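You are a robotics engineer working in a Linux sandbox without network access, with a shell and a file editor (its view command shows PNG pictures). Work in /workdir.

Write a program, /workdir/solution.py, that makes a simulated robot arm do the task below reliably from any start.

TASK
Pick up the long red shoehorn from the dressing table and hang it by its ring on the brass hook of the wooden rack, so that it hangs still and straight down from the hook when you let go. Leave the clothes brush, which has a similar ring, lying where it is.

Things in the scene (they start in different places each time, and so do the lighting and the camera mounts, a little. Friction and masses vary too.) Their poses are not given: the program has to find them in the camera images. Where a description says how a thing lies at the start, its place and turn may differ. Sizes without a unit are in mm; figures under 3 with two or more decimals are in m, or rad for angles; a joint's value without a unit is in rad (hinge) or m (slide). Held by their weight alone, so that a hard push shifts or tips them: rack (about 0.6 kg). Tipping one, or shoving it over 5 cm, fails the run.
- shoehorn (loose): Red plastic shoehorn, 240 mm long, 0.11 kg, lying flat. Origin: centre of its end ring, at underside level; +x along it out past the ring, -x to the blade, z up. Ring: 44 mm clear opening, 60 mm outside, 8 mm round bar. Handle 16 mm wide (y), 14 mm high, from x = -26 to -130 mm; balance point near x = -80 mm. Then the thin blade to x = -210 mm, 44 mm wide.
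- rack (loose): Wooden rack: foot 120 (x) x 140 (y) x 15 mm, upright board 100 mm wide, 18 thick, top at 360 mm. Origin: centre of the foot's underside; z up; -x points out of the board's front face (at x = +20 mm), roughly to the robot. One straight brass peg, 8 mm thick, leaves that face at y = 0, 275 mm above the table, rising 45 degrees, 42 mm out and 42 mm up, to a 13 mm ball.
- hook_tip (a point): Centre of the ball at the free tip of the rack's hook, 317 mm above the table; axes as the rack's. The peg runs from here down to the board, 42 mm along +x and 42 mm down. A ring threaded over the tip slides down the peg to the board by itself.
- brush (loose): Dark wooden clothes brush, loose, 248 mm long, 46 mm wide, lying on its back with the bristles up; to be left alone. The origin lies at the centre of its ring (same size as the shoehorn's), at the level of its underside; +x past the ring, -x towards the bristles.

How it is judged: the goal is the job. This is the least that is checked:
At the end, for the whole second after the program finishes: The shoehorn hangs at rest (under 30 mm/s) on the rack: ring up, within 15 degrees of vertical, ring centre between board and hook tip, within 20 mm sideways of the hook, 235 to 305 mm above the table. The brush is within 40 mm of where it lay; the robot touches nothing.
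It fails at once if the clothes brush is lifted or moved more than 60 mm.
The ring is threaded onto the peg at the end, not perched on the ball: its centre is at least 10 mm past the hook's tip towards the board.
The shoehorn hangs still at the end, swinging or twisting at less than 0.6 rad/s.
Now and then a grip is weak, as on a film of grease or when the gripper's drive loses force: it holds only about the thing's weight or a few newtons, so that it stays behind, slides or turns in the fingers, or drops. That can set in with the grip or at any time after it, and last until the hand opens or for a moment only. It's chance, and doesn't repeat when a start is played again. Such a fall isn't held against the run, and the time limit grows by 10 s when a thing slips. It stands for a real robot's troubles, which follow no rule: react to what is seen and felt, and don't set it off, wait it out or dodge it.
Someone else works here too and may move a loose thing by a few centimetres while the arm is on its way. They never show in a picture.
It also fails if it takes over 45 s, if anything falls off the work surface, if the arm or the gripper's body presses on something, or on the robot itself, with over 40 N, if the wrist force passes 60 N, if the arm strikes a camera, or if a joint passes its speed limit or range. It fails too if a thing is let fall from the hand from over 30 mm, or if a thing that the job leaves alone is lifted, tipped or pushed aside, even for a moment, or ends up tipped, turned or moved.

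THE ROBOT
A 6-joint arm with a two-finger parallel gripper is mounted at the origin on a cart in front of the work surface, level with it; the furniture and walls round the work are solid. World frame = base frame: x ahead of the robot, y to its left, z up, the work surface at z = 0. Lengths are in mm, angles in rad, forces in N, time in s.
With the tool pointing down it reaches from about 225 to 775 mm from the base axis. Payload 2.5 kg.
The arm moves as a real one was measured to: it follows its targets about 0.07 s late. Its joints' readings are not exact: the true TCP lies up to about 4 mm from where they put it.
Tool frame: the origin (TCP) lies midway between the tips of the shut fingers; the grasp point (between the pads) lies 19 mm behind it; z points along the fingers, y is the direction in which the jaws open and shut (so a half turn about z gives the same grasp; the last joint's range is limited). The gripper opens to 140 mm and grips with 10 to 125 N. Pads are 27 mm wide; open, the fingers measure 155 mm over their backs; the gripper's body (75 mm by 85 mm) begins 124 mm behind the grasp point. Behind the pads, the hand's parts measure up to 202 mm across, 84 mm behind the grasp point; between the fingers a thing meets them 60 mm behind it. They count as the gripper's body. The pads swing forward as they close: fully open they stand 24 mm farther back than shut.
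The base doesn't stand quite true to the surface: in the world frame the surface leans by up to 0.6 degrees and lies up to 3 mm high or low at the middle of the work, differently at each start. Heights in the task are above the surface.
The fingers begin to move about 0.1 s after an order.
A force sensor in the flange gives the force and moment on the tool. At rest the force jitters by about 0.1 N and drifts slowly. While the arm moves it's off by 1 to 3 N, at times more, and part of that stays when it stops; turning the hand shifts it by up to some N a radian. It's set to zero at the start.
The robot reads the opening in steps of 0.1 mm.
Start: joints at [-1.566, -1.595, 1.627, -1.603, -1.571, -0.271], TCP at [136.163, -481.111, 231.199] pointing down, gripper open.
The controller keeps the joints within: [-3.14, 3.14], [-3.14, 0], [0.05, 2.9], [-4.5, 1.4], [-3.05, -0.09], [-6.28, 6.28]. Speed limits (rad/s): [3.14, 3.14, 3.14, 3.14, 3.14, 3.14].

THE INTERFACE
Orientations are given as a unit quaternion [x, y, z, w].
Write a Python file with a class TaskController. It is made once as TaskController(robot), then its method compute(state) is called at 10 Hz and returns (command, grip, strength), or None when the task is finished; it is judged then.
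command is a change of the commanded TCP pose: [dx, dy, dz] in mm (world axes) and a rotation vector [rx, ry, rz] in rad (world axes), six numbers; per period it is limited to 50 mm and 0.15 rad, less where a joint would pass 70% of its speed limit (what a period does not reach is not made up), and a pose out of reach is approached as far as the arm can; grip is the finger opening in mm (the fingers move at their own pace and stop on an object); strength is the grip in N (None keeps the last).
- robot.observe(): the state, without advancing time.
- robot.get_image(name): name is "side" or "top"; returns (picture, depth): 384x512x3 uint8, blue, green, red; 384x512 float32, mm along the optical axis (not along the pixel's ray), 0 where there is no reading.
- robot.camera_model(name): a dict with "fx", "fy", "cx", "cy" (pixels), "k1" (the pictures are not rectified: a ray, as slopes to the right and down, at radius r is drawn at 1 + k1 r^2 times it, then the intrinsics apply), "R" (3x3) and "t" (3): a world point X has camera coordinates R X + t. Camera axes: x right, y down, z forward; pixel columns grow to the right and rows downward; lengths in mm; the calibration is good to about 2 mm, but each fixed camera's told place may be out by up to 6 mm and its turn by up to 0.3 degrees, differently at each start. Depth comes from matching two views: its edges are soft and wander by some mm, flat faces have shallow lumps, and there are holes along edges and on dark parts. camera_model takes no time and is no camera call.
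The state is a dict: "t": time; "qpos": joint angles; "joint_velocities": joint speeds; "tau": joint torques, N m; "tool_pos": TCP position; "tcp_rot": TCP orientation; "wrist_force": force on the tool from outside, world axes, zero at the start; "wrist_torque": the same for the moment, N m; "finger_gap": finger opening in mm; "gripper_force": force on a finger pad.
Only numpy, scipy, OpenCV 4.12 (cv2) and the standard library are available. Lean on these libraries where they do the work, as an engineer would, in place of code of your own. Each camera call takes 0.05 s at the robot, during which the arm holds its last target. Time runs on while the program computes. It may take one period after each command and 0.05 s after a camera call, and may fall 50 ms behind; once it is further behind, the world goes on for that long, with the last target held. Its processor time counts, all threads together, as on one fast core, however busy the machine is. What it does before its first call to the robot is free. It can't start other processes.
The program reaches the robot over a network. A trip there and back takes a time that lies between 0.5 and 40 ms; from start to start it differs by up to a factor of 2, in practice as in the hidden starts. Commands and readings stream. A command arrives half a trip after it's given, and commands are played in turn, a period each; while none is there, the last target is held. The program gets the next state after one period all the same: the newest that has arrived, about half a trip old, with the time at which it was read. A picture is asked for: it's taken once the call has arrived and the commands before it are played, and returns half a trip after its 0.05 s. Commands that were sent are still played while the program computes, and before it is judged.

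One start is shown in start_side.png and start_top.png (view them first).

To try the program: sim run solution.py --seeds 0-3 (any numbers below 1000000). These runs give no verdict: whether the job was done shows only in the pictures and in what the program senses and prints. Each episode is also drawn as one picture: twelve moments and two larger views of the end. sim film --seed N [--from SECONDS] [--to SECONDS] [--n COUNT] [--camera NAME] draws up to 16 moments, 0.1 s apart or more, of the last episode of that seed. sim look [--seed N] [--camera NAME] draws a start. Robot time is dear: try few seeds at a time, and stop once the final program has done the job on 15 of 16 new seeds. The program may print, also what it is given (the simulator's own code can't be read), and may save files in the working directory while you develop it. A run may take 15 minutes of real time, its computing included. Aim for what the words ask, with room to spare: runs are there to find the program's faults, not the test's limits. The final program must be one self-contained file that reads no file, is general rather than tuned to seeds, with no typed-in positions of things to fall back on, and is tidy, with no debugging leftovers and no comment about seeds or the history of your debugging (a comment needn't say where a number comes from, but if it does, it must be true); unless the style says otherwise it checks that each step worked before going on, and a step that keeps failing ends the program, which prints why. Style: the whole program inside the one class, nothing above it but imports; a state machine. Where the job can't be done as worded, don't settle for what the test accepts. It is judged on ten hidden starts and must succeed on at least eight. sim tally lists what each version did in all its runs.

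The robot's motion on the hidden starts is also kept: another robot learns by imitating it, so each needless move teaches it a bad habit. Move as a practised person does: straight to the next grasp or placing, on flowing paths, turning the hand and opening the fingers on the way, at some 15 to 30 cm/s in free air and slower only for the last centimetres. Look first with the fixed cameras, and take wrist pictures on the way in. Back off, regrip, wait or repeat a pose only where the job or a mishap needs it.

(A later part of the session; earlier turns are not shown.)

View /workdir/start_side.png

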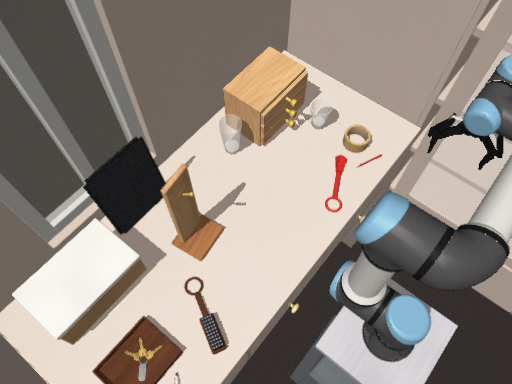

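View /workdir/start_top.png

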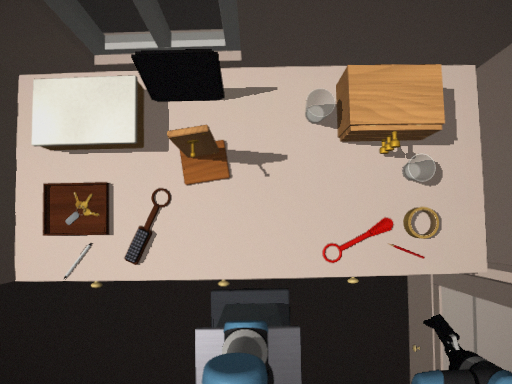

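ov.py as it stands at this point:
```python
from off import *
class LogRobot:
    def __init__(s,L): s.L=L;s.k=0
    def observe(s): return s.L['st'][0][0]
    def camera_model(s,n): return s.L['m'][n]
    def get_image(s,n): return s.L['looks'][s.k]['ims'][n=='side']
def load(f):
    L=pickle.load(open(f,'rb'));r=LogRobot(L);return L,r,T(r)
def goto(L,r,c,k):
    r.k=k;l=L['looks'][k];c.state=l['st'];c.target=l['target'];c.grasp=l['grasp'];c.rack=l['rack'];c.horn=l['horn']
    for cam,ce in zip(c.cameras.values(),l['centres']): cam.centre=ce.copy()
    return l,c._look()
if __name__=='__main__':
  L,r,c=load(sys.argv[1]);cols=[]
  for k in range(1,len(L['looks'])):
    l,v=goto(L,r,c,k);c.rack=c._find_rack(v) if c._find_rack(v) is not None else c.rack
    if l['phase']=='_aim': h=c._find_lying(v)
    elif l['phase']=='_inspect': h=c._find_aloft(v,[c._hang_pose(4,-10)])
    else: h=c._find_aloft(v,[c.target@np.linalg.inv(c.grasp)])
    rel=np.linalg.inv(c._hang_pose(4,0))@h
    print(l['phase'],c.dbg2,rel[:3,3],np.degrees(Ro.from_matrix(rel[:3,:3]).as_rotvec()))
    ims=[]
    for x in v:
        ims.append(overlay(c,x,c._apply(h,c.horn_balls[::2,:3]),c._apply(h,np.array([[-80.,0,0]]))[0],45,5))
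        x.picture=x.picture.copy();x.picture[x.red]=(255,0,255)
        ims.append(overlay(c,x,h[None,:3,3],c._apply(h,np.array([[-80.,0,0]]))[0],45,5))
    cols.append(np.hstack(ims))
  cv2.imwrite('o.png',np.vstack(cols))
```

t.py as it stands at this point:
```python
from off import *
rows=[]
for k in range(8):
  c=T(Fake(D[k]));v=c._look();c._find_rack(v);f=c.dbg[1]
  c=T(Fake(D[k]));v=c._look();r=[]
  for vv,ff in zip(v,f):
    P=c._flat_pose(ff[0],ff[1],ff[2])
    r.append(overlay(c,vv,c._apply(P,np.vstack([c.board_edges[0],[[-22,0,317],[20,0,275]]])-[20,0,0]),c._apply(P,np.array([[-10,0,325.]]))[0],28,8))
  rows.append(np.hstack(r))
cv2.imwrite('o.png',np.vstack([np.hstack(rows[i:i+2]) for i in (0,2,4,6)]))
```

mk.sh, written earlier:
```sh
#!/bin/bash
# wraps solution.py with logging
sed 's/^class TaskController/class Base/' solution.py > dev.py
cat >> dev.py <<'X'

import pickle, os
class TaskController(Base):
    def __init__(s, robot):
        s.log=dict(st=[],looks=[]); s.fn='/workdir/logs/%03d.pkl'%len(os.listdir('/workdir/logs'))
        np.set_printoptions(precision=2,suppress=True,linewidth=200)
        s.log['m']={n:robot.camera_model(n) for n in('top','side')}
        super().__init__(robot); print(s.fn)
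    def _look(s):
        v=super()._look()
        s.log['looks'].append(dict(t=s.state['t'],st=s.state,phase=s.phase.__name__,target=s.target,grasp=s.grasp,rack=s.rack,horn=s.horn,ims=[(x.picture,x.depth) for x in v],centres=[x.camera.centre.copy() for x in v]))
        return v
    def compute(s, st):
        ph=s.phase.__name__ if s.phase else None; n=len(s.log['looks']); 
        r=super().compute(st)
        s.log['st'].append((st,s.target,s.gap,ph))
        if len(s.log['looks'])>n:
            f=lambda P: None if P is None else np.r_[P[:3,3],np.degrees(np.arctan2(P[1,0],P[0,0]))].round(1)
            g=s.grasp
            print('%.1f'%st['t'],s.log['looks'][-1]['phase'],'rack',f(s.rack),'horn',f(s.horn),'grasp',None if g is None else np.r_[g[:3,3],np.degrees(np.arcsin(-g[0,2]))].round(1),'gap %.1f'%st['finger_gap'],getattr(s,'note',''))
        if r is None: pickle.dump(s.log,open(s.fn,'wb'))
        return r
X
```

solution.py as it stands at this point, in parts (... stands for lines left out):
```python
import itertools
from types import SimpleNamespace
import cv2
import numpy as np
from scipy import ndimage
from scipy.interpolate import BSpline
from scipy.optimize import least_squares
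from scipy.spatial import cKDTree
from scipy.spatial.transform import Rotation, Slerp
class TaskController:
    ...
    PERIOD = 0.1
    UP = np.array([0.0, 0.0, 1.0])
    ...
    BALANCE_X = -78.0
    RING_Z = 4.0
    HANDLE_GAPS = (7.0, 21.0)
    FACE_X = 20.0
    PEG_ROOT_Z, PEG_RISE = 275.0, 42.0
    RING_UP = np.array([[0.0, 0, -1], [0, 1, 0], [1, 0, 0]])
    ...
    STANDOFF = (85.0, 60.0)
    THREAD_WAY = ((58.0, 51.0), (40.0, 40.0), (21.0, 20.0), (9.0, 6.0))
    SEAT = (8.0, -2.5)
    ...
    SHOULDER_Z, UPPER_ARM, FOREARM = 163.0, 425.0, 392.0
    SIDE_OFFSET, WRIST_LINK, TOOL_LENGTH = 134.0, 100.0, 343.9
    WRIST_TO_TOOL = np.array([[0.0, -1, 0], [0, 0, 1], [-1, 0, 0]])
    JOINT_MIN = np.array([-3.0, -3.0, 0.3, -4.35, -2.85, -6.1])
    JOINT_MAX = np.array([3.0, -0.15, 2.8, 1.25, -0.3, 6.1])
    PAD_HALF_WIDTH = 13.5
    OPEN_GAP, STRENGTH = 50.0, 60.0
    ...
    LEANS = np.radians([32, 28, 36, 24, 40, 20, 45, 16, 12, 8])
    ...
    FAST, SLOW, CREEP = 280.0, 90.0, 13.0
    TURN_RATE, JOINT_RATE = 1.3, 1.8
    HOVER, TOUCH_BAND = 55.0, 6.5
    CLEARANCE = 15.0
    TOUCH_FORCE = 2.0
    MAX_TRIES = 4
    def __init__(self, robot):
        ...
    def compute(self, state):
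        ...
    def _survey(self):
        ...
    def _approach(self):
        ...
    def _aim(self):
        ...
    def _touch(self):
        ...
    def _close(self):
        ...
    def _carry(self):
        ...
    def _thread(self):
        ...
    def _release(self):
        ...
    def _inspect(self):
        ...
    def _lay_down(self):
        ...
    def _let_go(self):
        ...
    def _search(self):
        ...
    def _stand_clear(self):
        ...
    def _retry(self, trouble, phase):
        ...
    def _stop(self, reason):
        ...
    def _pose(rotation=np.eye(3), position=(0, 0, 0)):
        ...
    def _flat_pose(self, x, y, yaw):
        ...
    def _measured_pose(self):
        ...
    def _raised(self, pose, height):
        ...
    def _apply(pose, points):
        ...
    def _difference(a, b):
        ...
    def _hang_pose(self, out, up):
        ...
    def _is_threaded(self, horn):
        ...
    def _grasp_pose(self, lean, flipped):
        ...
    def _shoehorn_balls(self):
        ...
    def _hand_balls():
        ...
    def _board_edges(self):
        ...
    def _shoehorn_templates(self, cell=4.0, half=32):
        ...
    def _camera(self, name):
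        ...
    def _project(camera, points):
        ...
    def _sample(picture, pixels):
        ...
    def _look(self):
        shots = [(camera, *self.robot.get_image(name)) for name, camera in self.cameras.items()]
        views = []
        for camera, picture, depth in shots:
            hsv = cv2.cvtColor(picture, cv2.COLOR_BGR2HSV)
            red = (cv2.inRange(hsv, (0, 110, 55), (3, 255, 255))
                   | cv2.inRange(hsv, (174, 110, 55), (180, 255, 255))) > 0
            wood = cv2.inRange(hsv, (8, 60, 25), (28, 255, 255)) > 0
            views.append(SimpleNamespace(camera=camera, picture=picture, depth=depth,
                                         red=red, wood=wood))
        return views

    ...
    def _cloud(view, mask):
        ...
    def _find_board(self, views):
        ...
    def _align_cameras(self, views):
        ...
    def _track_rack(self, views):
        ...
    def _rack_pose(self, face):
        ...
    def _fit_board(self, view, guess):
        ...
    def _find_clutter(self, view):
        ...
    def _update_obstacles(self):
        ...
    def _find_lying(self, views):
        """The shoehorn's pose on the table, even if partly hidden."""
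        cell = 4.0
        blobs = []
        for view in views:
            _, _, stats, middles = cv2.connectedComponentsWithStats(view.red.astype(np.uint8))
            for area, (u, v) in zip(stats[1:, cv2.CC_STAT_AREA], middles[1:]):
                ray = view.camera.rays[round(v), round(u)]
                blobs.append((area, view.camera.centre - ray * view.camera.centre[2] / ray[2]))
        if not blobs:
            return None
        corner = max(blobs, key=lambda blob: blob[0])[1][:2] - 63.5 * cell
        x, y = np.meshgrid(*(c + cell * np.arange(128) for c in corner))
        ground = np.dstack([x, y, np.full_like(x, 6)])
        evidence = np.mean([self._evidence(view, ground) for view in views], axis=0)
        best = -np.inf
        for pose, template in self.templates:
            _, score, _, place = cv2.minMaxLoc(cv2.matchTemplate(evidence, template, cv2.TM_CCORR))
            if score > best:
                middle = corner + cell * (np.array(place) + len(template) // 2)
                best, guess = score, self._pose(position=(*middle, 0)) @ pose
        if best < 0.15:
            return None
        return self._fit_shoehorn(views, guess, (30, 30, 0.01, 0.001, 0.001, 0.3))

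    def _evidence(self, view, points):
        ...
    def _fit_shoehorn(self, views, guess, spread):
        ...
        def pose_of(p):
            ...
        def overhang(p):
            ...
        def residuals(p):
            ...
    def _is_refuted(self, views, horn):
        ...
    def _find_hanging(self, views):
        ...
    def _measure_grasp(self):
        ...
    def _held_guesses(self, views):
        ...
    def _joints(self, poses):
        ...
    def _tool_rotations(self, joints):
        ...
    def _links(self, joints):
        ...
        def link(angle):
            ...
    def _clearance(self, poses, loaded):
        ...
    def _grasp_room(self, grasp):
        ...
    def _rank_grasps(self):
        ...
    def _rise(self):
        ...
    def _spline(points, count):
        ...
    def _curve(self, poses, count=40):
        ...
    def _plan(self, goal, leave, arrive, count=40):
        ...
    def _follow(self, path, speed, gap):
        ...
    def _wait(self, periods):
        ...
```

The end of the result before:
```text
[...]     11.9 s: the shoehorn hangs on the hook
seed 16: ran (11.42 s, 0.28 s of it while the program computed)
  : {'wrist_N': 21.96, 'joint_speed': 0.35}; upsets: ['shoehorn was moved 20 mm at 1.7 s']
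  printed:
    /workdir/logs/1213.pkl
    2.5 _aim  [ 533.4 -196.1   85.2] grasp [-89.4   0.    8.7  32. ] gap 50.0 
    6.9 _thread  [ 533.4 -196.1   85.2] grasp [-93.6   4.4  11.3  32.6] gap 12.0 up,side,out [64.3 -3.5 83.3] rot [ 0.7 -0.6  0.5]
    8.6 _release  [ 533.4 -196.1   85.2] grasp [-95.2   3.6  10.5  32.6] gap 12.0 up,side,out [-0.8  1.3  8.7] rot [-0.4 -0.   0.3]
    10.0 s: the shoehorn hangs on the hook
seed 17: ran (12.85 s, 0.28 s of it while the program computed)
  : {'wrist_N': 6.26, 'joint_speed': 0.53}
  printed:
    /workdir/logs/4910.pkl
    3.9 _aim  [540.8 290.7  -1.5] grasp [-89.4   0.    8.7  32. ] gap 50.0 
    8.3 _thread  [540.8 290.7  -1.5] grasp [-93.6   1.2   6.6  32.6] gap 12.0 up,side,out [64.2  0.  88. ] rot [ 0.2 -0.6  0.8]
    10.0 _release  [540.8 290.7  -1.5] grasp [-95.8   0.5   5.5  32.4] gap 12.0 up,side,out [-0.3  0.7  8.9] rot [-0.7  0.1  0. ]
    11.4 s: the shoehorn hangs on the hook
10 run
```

```bash
cd /workdir; cat > ov2.py <<'E'
from ov import *
rows=[]
for a in sys.argv[1:]:
    f,k=a.split(':');L,r,c=load('logs/%s.pkl'%f);l,v=goto(L,r,c,int(k))
    g=c._hang_pose(5,-8) if l['phase'] in('_inspect','_search') else c.target@np.linalg.inv(c.grasp)
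    P=c._apply(g,c.horn_balls[:,:3]);ims=[]
    print(a,l['phase'],[np.mean(c._evidence(x,P)<-.9).round(2) for x in v],[np.mean(c._evidence(x,P)>0).round(2) for x in v])
    for x in v:
        ctr=c._apply(g,np.array([[-80.,0,0]]))[0]
        ims.append(overlay(c,x,P[::3],ctr,45,5))
        u=c._project(x.camera,P[[10,30,60,70,110,140]])[0].round().astype(int);print(cv2.cvtColor(x.picture,cv2.COLOR_BGR2HSV)[u[:,1],u[:,0]].tolist())
        x.picture=x.picture.copy();x.picture[x.red]=(255,0,255)
        ims.append(overlay(c,x,P[:1],ctr,45,5))
    rows.append(np.hstack(ims))
cv2.imwrite('o.png',np.vstack(rows))
E
python3 ov2.py 2726:4 7494:3 2542:4 2726:7
```

View /workdir/o.png

```text
2726:4 _inspect [np.float64(0.0), np.float64(0.23)] [np.float64(0.62), np.float64(0.36)]
[[1, 251, 132], [1, 238, 105], [13, 223, 96], [13, 208, 102], [7, 187, 75], [18, 202, 145]]
[[3, 168, 153], [2, 172, 179], [3, 144, 124], [4, 143, 123], [7, 125, 114], [5, 132, 110]]
7494:3 _release [np.float64(0.0), np.float64(0.48)] [np.float64(0.72), np.float64(0.18)]
[[2, 213, 141], [1, 207, 138], [5, 188, 102], [2, 193, 98], [3, 169, 83], [18, 188, 174]]
[[3, 154, 159], [7, 146, 148], [5, 130, 129], [13, 60, 89], [5, 121, 137], [5, 122, 130]]
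2542:4 _inspect [np.float64(0.0), np.float64(0.24)] [np.float64(0.53), np.float64(0.47)]
[[0, 234, 87], [0, 235, 78], [20, 212, 90], [19, 193, 90], [7, 170, 69], [3, 232, 66]]
[[4, 136, 129], [11, 141, 148], [2, 128, 120], [3, 131, 115], [4, 123, 126], [3, 127, 122]]
2726:7 _search [np.float64(0.0), np.float64(0.53)] [np.float64(0.62), np.float64(0.28)]
[[1, 255, 125], [1, 250, 95], [13, 217, 88], [13, 213, 97], [6, 199, 68], [18, 210, 137]]
[[3, 164, 157], [2, 172, 179], [4, 142, 124], [5, 143, 125], [8, 123, 114], [6, 121, 114]]
```

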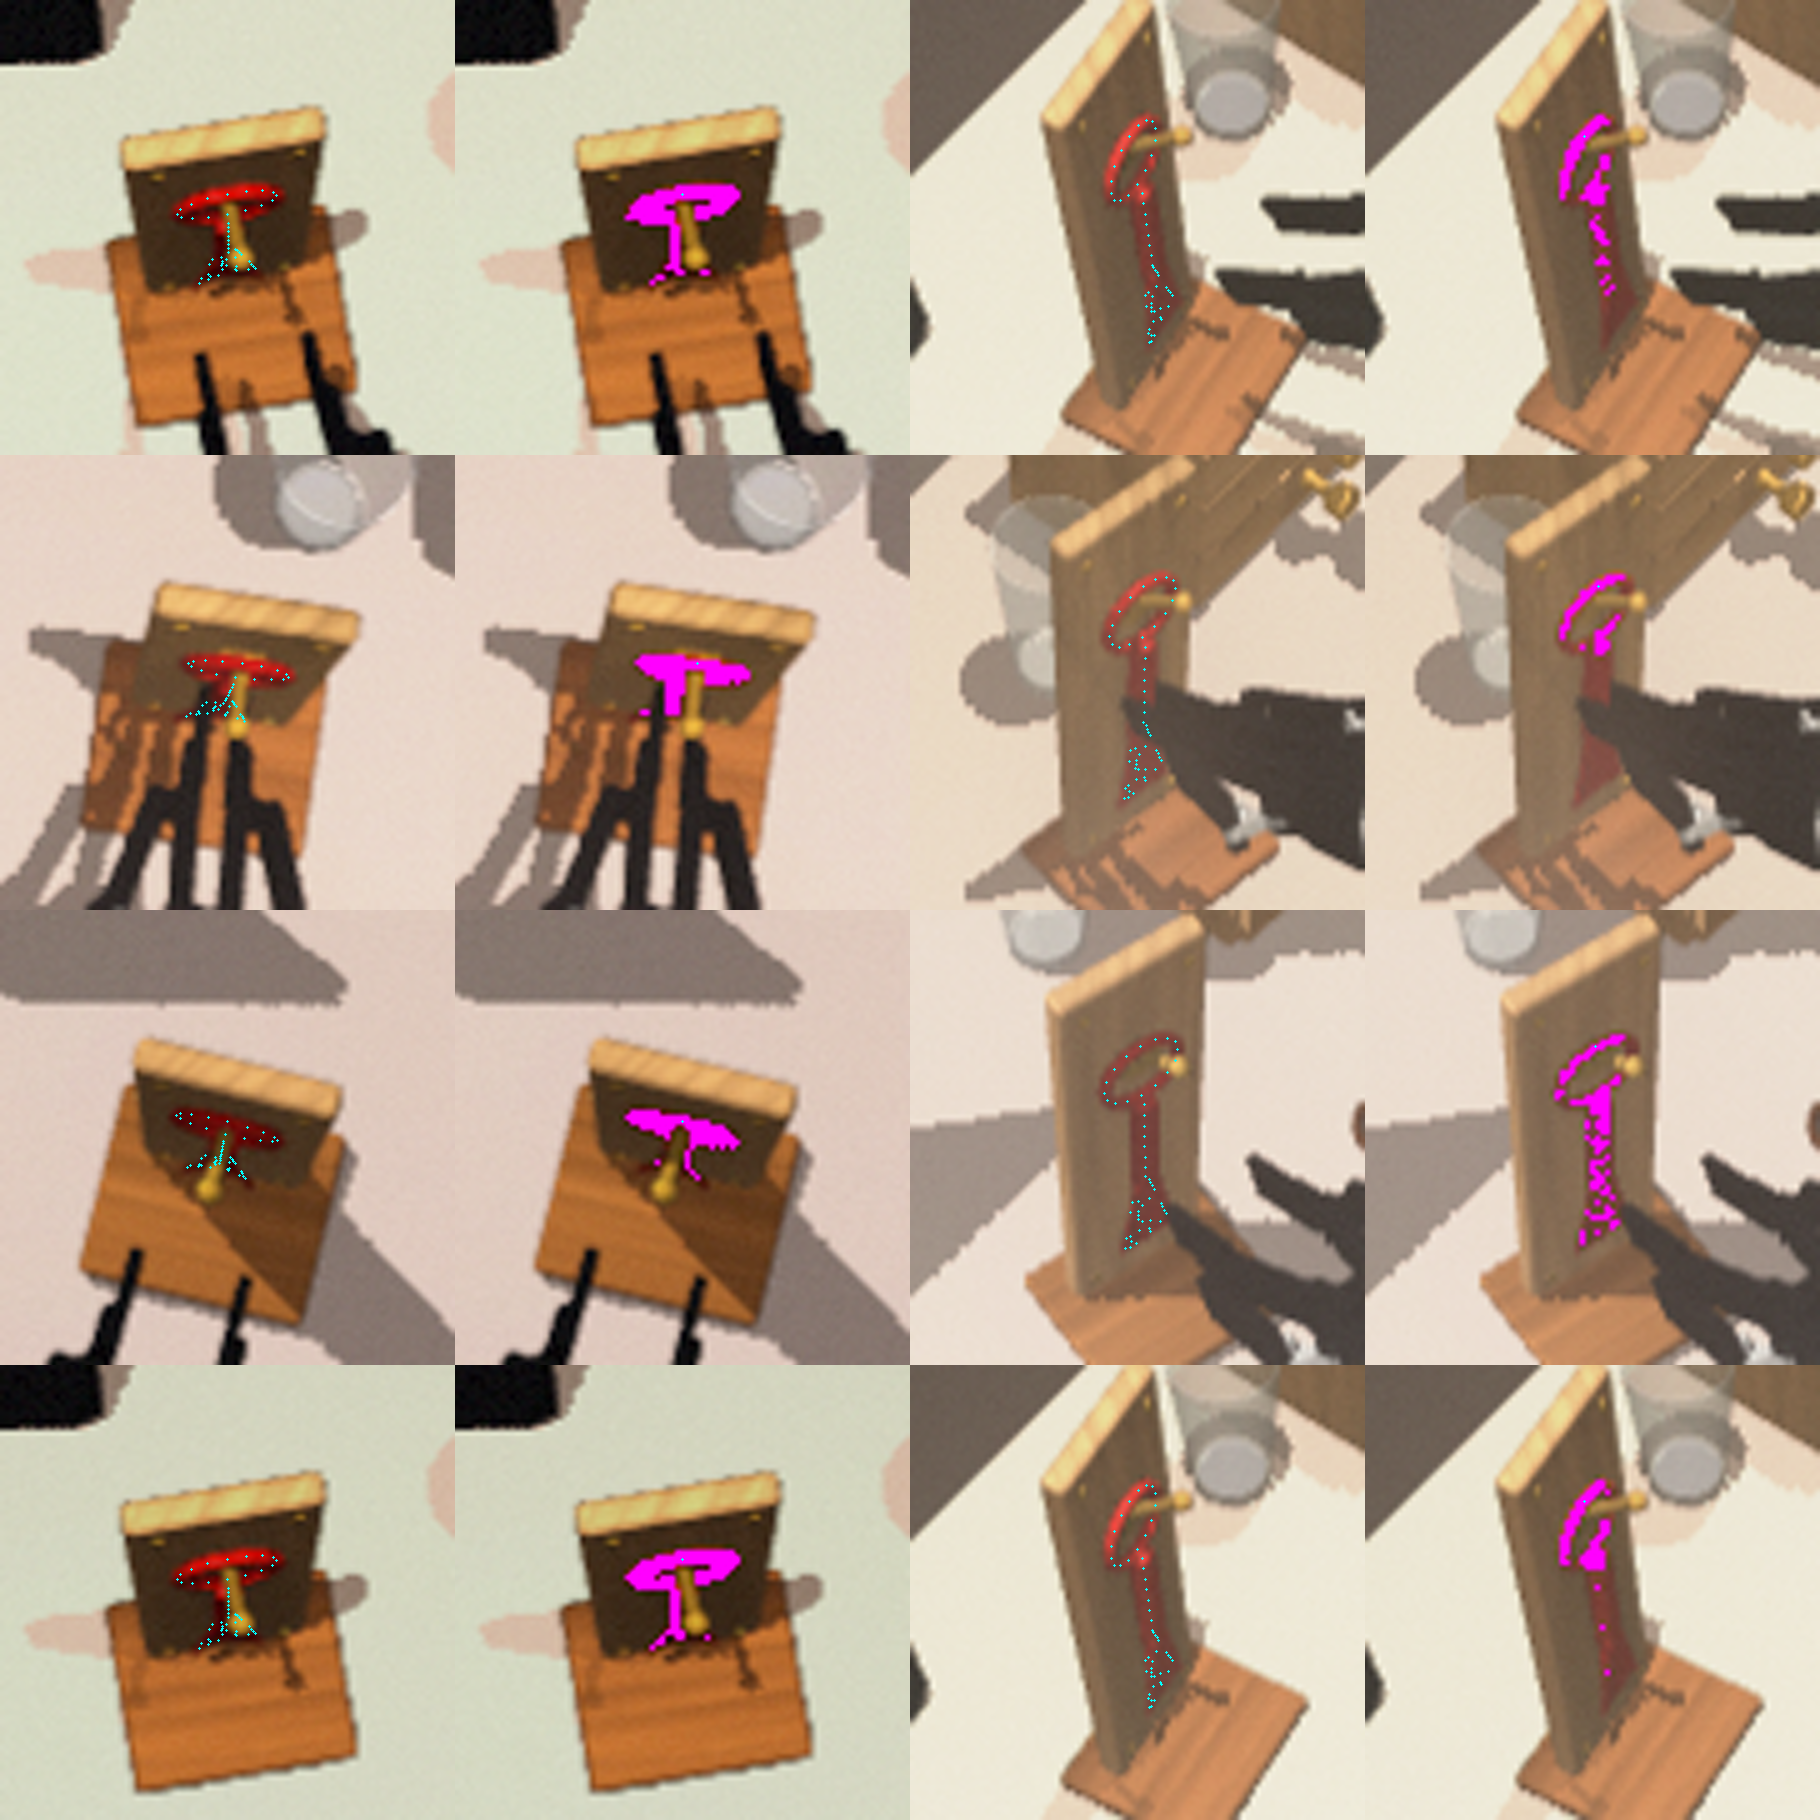

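```bash
cd /workdir; cat > t.py <<'E'
from ov import *
def red(p):
    f=p.astype('float32');blk=np.percentile(f[::3,::3].reshape(-1,3),1,axis=0)
    f=np.maximum(f-blk,0);b,g,r=cv2.split(f)
    return (r-g>25)&(r-np.maximum(g,b)>0.42*r)&(g-b<0.33*(r-g)),blk
ims=[]
for a in '2726:4 7494:3 2542:4 2726:0 0200:2 0977:1'.split():
    f,k=a.split(':');L,r,c=load('logs/%s.pkl'%f);l,v=goto(L,r,c,int(k))
    for x in v:
        m,blk=red(x.picture);print(a,blk);p=x.picture.copy();p[m]=(255,0,255);ims.append(p)
cv2.imwrite('o.png',np.vstack([np.hstack(ims[i:i+4]) for i in (0,4,8)]))
E
python3 t.py
```

View /workdir/o.png

```text
2726:4 [11. 10. 11.]
2726:4 [38. 40. 42.]
7494:3 [24. 25. 27.]
7494:3 [41. 45. 48.]
2542:4 [10.  9. 10.]
2542:4 [40. 42. 46.]
2726:0 [9. 8. 9.]
2726:0 [35. 37. 39.]
0200:2 [9. 8. 8.]
0200:2 [34. 35. 37.]
0977:1 [10.  9.  9.]
0977:1 [21. 20. 22.]
```

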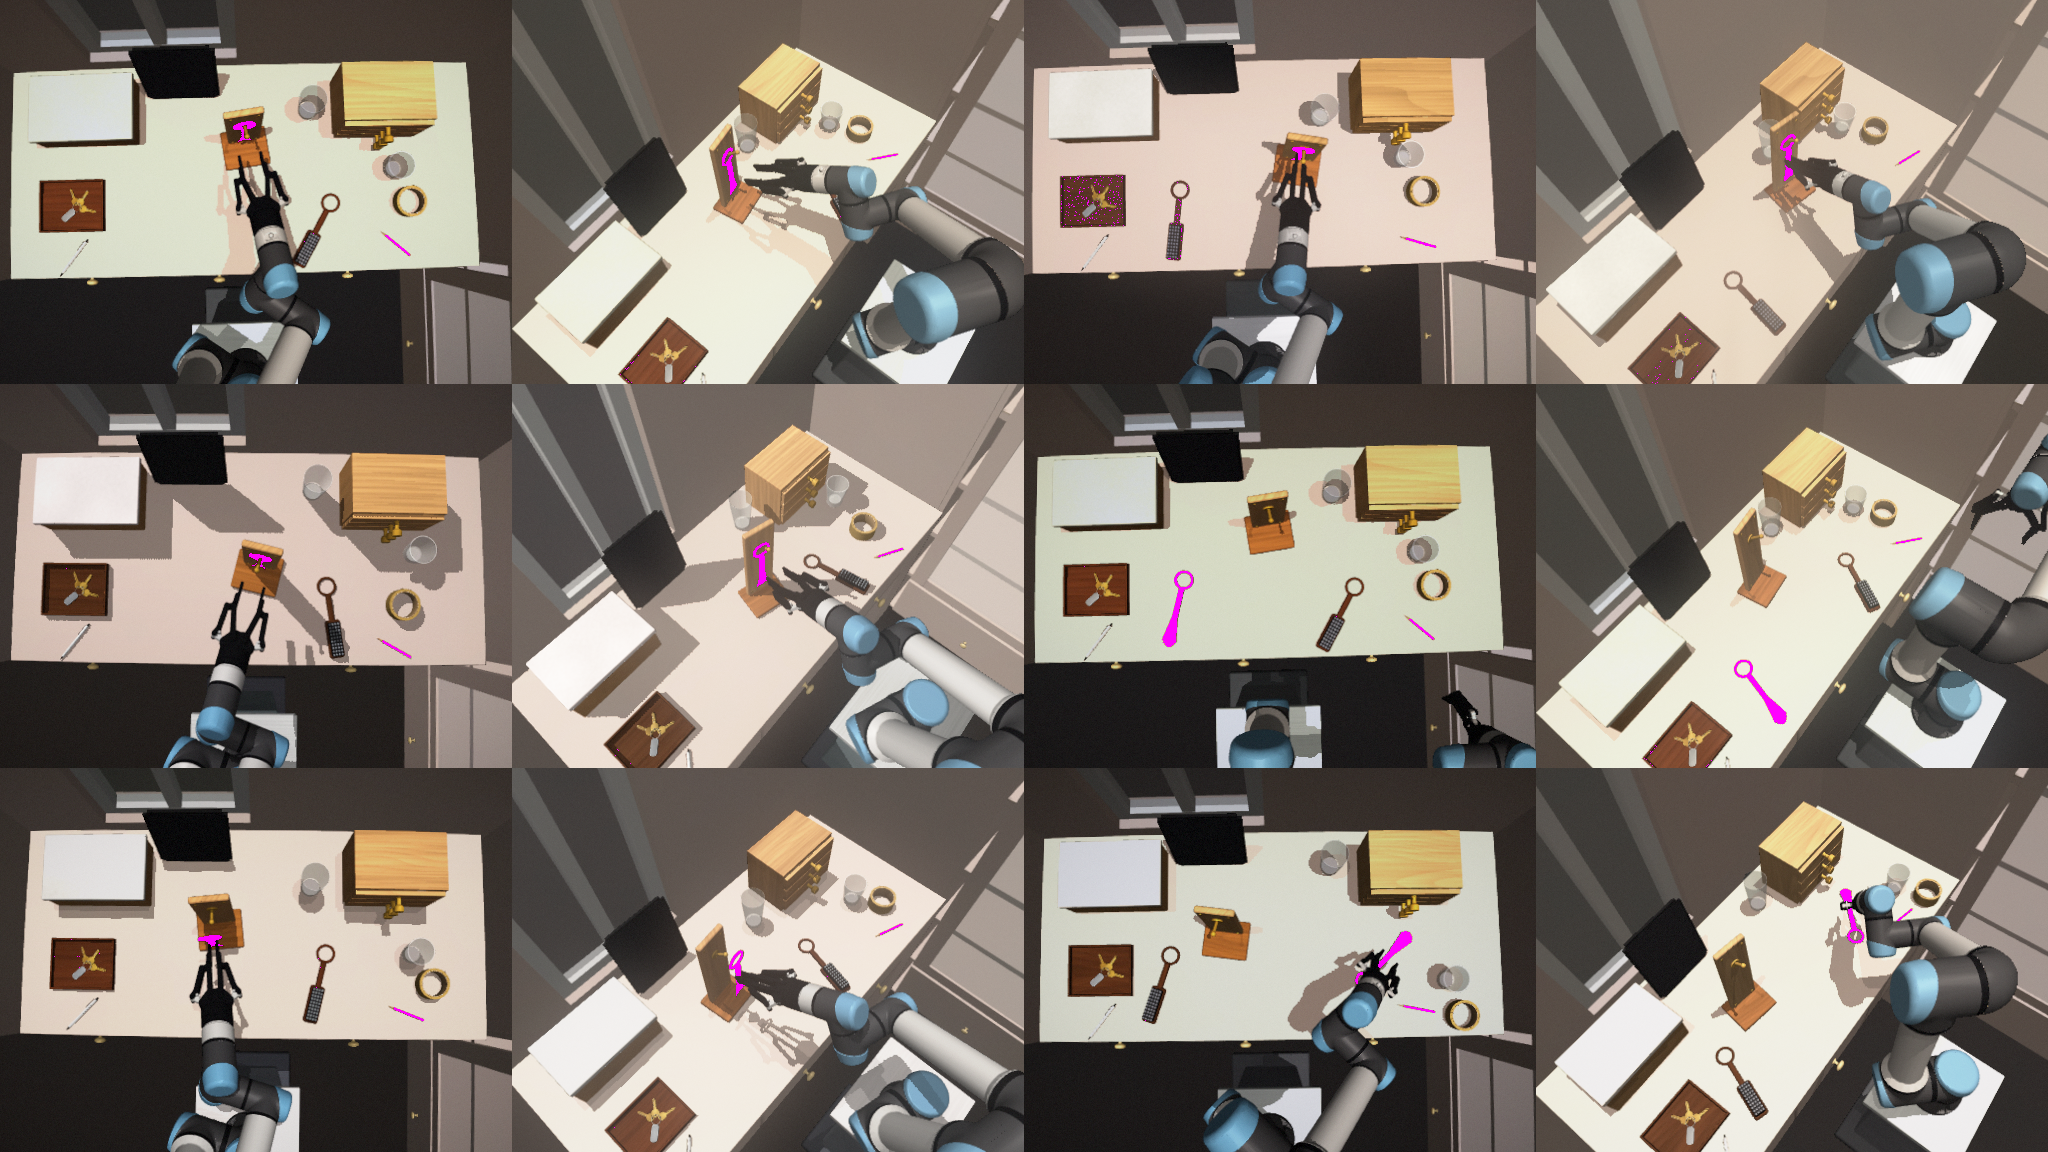

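```bash
cd /workdir; cat > edh.py <<'E'
s=open('solution.py').read()
def cut(a,b,new):
    global s
    i=s.index(a);j=s.index(b,i);s=s[:i]+new+s[j:]
def rep(a,b):
    global s
    assert a in s,a
    s=s.replace(a,b)
def save(): open('solution.py','w').write(s)
E
python3 - <<'E'
from edh import *
cut("            hsv = cv2.cvtColor(picture","            views.append(",'''            # Take out glare and the light's tint, with the pale table as the white.
            samples = picture[::6, ::6].reshape(-1, 3)
            black, white = np.percentile(samples, (1, 75), axis=0).astype(np.float32)
            blue, green, red = cv2.split((picture - black) * (200 / (white - black)))
            wood = (red - blue > np.maximum(0.2 * red, 8)) & (green - blue > 0.4 * (red - green))
            red = (red - np.maximum(green, blue) > np.maximum(0.42 * red, 22)) & (green - blue < 0.25 * (red - green))
''')
rep("best < 0.15","best < 0.12")
save()
E
cat > rg.py <<'E'
from ov import *
import glob
for f in sorted(glob.glob('logs/*.pkl')):
    L,r,c=load(f);out=[]
    for k in range(len(L['looks'])):
        l,v=goto(L,r,c,k);ph=l['phase']
        if k==0: ok=c._align_cameras(v);c.clutter=c._find_clutter(v[0]);out.append('%s %s'%(ok,c.board_scores.round()))
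        else:
            fb=c._find_board(v);out.append('(%s)'%(None if fb is None else ' '.join('%.1f/%.1f'%(s,c._difference(c.rack,c._rack_pose(x))[0]) for x,s in zip(fb[0],fb[1]/c.board_scores))))
        if ph in('_survey','_aim'): h=c._find_lying(v)
        elif ph in('_thread','_release'): h=c.target@np.linalg.inv(c.grasp) if c._measure_grasp() else None
        else: h=c._find_hanging(v)
        if h is None: out.append(ph+' NONE');continue
        P=c._apply(h,c.horn_balls[:,:3]);fp=0
        from scipy.spatial import cKDTree as K
        for x in v: fp=max(fp,(K(c._project(x.camera,P)[0]).query(np.argwhere(x.red)[:,::-1])[0]>4).sum())
        out.append('%s e%.2f fp%d'%(ph[1:3],max(np.mean(c._evidence(x,P)<-.9) for x in v),fp))
        if k==4: out.append(str((np.linalg.inv(c._hang_pose(0,0))@h)[:3,3].round(1)));break
    print(f[5:9],*out)
E
OMP_NUM_THREADS=1 python3 rg.py
```

```text
000. True [85. 73.] su e0.00 fp71 (1.1/0.2 1.0/0.1) ai e0.00 fp72 (1.1/0.4 1.0/0.4) th e0.00 fp72 (1.1/0.1 1.1/0.2) re e0.00 fp70 (1.1/0.4 1.1/0.2) in e0.01 fp72 [-7.7  0.4  5.1]
0200 True [98. 87.] su e0.00 fp67 (1.0/0.7 1.0/0.6) ai e0.00 fp67 (1.0/0.7 1.0/0.4) th e0.02 fp69 (1.1/0.5 1.0/0.7) re e0.07 fp68 (1.0/0.7 1.0/0.4) in e0.01 fp67 [-8.7  0.1  4.8]
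0977 True [ 86. 106.] su e0.01 fp66 (1.0/0.2 1.0/0.4) ai e0.01 fp67 (1.0/0.4 1.0/0.3) th e0.00 fp66 (1.0/0.2 1.0/0.4) th e0.01 fp67 (1.2/0.2 1.0/0.5) re e0.02 fp67 [-1.5 -0.2  7.7]
1213 True [94. 85.] su e0.00 fp67 (1.0/0.3 1.0/0.4) ai e0.00 fp67 (1.0/0.4 1.0/0.3) th e0.01 fp67 (1.1/0.4 1.1/0.3) re e0.01 fp67 (1.1/0.4 1.1/0.3) in e0.00 fp68 [-8.9 -0.6  4.5]
1342 True [81. 92.] su e0.00 fp74 (1.0/0.2 1.0/0.5) ai e0.00 fp75 (1.0/0.4 1.0/0.4) th e0.01 fp72 (1.2/0.2 1.0/0.3) re e0.00 fp73 (1.1/0.4 1.0/0.1) in e0.00 fp73 [-8.7  0.6  4.5]
2542 True [74. 60.] su e0.00 fp67 (1.0/0.4 1.0/0.3) ai e0.00 fp67 (1.0/0.2 1.0/0.2) th e0.00 fp68 (1.2/0.3 1.0/0.3) re e0.01 fp68 (1.0/0.2 1.0/0.3) in e0.00 fp67 [-6.6  0.7  5.8]
2726 True [104.  84.] su e0.00 fp71 (1.1/0.5 1.0/0.3) ai e0.00 fp70 (1.0/0.4 1.0/0.2) th e0.01 fp75 (1.1/0.5 1.0/0.1) re e0.01 fp73 (1.1/0.3 1.0/0.4) in e0.00 fp70 [-7.   0.2  5. ]
3019 True [81. 81.] su e0.00 fp65 (0.9/0.4 1.0/0.3) ai e0.00 fp67 (1.0/0.3 1.0/0.5) th e0.01 fp67 (1.2/0.6 1.0/0.4) re e0.01 fp64 (1.1/0.5 1.0/0.3) in e0.00 fp69 [-8.4  0.8  3.7]
3294 True [86. 89.] su e0.00 fp62 (1.0/0.2 1.0/0.6) ai e0.00 fp27 (1.0/0.4 1.0/0.7) th e0.02 fp62 (1.1/0.5 1.1/0.3) re e0.01 fp63 (1.1/0.2 1.1/0.2) in e0.05 fp63 [-7.9  0.9  3.8]
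4089 True [ 78. 101.] su e0.00 fp63 (1.1/0.1 1.0/0.3) ai e0.00 fp24 (1.0/0.2 1.0/0.2) th e0.03 fp63 (1.1/0.2 1.0/0.2) re e0.00 fp63 (1.0/0.2 1.0/0.2) in e0.01 fp63 [-10.7  -1.4   3.2]
4528 True [75. 76.] su e0.00 fp70 (1.0/0.1 1.0/0.2) ai e0.00 fp71 (1.0/0.3 1.0/0.2) th e0.00 fp71 (1.2/0.2 1.0/0.1) re e0.05 fp71 (1.1/0.3 1.0/0.0) in e0.01 fp70 [-8.   0.1  3.8]
4910 True [80. 80.] su e0.00 fp67 (1.1/0.2 1.1/0.2) ai e0.00 fp68 (1.0/0.2 1.0/0.3) th e0.00 fp70 (1.1/0.1 1.1/0.4) re e0.00 fp66 (1.0/0.2 1.0/0.1) in e0.00 fp67 [-8.2  0.5  4.8]
5719 True [66. 79.] su e0.00 fp59 (1.0/0.2 1.0/0.4) ai e0.00 fp60 (1.0/0.1 1.0/0.3) th e0.00 fp60 (1.1/0.4 1.0/0.6) re e0.00 fp60 (1.0/0.1 1.0/0.3) in e0.02 fp62 [-7.9 -0.1  5.3]
7494 True [72. 52.] su e0.00 fp69 (1.0/0.2 1.0/0.3) ai e0.00 fp40 (1.0/0.1 1.0/0.4) th e0.00 fp71 (1.1/0.3 1.0/0.2) re e0.01 fp70 (1.1/0.3 1.0/0.2) re e0.03 fp76 [-0.7  1.8  8.6]
7780 True [97. 85.] su e0.00 fp64 (1.0/0.2 1.0/0.2) ai e0.00 fp64 (1.0/0.2 1.0/0.3) th e0.00 fp64 (1.1/0.1 1.0/0.4) re e0.00 fp64 (1.1/0.2 1.0/0.4) in e0.00 fp64 [-8.3  0.6  4.7]
8237 True [67. 93.] su e0.00 fp53 (1.0/0.7 1.0/0.3) ai e0.00 fp54 (1.0/0.5 1.0/0.4) th e0.00 fp55 (1.1/0.4 1.0/0.5) re e0.00 fp53 (1.0/0.5 1.0/0.3) in e0.00 fp53 [-10.7  -0.1   5.4]
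9163 True [78. 87.] su e0.00 fp70 (1.0/0.3 1.0/0.5) ai e0.00 fp69 (1.1/0.5 1.0/0.5) th e0.00 fp68 (1.2/0.3 1.0/0.5) re e0.03 fp68 (1.1/0.3 1.0/0.6) in e0.00 fp67 [-6.5  0.4  5.4]
```

```bash
cd /workdir; sed -i 's/(1, 75), axis/(1, 80), axis/' solution.py; cat > mkdrop.sh <<'E'
./mk.sh; sed 's/^class TaskController/class Logged/' dev.py > drop.py; cat >> drop.py <<X

class TaskController(Logged):
    n=0
    def compute(s, st):
        r=super().compute(st)
        if s.holding or s.n: s.n+=1
        when=$1
        if r is not None and when<=s.n<when+$2:
            if s.n==when: print('LOOSEN',st['t'],st['tool_pos'])
            return r[0],$3,r[2]
        return r
X
E
bash mkdrop.sh 14 4 19; sim run drop.py --seeds 8,10,12 > r.txt; show(){ grep -v -e _survey -e _inspect r.txt | sed 's/peaks (.*limit)//; s/rack \[[^]]*\] horn//' | cut -c1-190; }; show;  bash mkdrop.sh 24 4 19; sim run drop.py --seeds 13,15,16 > r.txt; show
```

```text
seed 8: ran (10.21 s, 0.41 s of it while the program computed)
  : {'wrist_N': 7.08, 'joint_speed': 0.54}; upsets: ['shoehorn was moved 16 mm at 3.2 s']
  printed:
    /workdir/logs/2726.pkl
    3.8 _aim  [553.2 255.5 -14.7] grasp [-89.4   0.    8.7  32. ] gap 50.0 
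    LOOSEN 7.3667 [524.73 112.15 183.59]
    8.0 s: the shoehorn slipped out of the fingers; trying again
    8.7 s: giving up: there is no free way to a grasp of the shoehorn
    8.7 _search  [661.1 -64.1 -50.3] grasp [-89.4   0.    8.7  32. ] gap 50.0 
seed 10: ran (8.58 s, 0.41 s of it while the program computed)
  : {'wrist_N': 17.04, 'joint_speed': 0.49}
  printed:
    /workdir/logs/7494.pkl
    2.4 _aim  [ 473.4 -267.9  -40.8] grasp [-89.4   0.    8.7  32. ] gap 50.0 
    LOOSEN 5.7417 [ 500.62 -145.81  199.47]
    6.3 s: the shoehorn slipped out of the fingers; trying again
    7.0 s: giving up: there is no free way to a grasp of the shoehorn
    7.0 _search  [ 575.6 -208.3  -56.4] grasp [-89.4   0.    8.7  32. ] gap 50.0 
seed 12: ran (18.25 s, 0.57 s of it while the program computed)
  : {'wrist_N': 11.49, 'joint_speed': 0.56}
  printed:
    /workdir/logs/4089.pkl
    2.8 _aim  [ 545.5 -307.5 -112. ] grasp [-89.4   0.    8.7  32. ] gap 50.0 
    LOOSEN 6.0667 [488.96 -69.83 167.32]
    6.7 s: the shoehorn slipped out of the fingers; trying again
    7.4 _search  [501.9 -89.  -72.6] grasp [-89.4   0.    8.7  32. ] gap 50.0 
    9.2 _aim  [501.9 -89.  -72.6] grasp [-89.4   0.    8.7  32. ] gap 50.0 
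    13.5 _thread  [501.9 -89.  -72.6] grasp [-96.1  -4.3   5.3  31.4] gap 12.0 up,side,out [66.5  4.6 87.5] rot [1.  0.6 0.1]
    15.3 _release  [501.9 -89.  -72.6] grasp [-95.7  -4.7   7.3  32.1] gap 12.0 up,side,out [-2.8  0.2  7.1] rot [-0.3 -0.7 -0.1]
    16.8 s: the shoehorn hangs on the hook
seed 8 drawn, picture: /workdir/pics/film_29_8.png
seed 10 drawn, picture: /workdir/pics/film_29_10.png
seed 12 drawn, picture: /workdir/pics/film_29_12.png
3 run
seed 13: ran (13.9 s, 0.34 s of it while the program computed)
  : {'wrist_N': 7.29, 'joint_speed': 0.53}; upsets: ['shoehorn was moved 32 mm at 1.6 s']
  printed:
    /workdir/logs/8237.pkl
    3.0 _aim  [ 425.8 -158.  -142.5] grasp [-89.4   0.    8.7  32. ] gap 50.0 
    LOOSEN 7.5333 [613.36 133.51 237.65]
    8.0 s: the ring does not line up with the hook; trying again
    8.0 _thread  [ 425.8 -158.  -142.5] grasp [-39.8  -1.5  13.2  33.1] gap 19.0 up,side,out [10.2  6.2 81.5] rot [-9.5 -2.5  9.8]
    8.9 _thread  [ 425.8 -158.  -142.5] grasp [-40.2  -2.4  13.4  33.3] gap 10.5 up,side,out [60.4  1.6 85.2] rot [-2.1 -0.7  1.7]
    10.5 _release  [ 425.8 -158.  -142.5] grasp [-39.3  -2.5  13.8  33.3] gap 10.5 up,side,out [-3.3  0.1  7.6] rot [ 0.2 -0.  -0. ]
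    12.4 s: the shoehorn hangs on the hook
seed 15: ran (11.33 s, 0.41 s of it while the program computed)
  : {'wrist_N': 10.78, 'joint_speed': 0.52}
  printed:
    /workdir/logs/1342.pkl
    3.8 _aim  [465.7 253.1  98.4] grasp [-89.4   0.    8.7  32. ] gap 50.0 
    LOOSEN 8.3417 [540.23  93.28 243.47]
    8.6 s: the ring does not line up with the hook; trying again
    8.6 _thread  [465.7 253.1  98.4] grasp [-54.1  -6.6  10.4  31.6] gap 19.0 up,side,out [25.   6.8 85.4] rot [17.8 -0.1 -2.8]
    9.1 s: the shoehorn slipped out of the fingers; trying again
    9.8 s: giving up: there is no free way to a grasp of the shoehorn
    9.8 _search  [673.  -20.2 -37.2] grasp [-54.1  -6.6  10.4  31.6] gap 50.0 
seed 16: ran (10.0 s, 0.4 s of it while the program computed)
  : {'wrist_N': 4.5, 'joint_speed': 0.35}; upsets: ['shoehorn was moved 20 mm at 1.6 s']
  printed:
    /workdir/logs/1213.pkl
    2.5 _aim  [ 533.1 -195.8   85.4] grasp [-89.4   0.    8.7  32. ] gap 50.0 
    LOOSEN 6.7333 [ 624.33 -108.51  244.92]
    6.8 _thread  [ 533.1 -195.8   85.4] grasp [-80.2   7.7  13.4  32.6] gap 12.0 up,side,out [51.1 -6.1 81.1] rot [ 0.3 -0.6  1.1]
    7.5 s: the shoehorn slipped out of the fingers; trying again
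    8.5 s: giving up: there is no free way to a grasp of the shoehorn
    8.5 _search  [719.9  44.1  52.8] grasp [-80.2   7.7  13.4  32.6] gap 50.0 
seed 13 drawn, picture: /workdir/pics/film_32_13.png
seed 15 drawn, picture: /workdir/pics/film_32_15.png
seed 16 drawn, picture: /workdir/pics/film_32_16.png
3 run
```

```bash
cd /workdir; python3 - <<'E'
import cv2,numpy as np
cv2.imwrite('o.png',np.vstack([np.hstack([cv2.imread('pics/film_%s.png'%n)[675:] [60:330,150:450] if i==0 else cv2.imread('pics/film_%s.png'%n)[675:][60:330,700:1000] for n in p for i in (0,1)]) for p in (('29_8','29_10'),('32_15','32_16'))]).repeat(3,0).repeat(3,1)[::2,::2])
E
```

View /workdir/o.png

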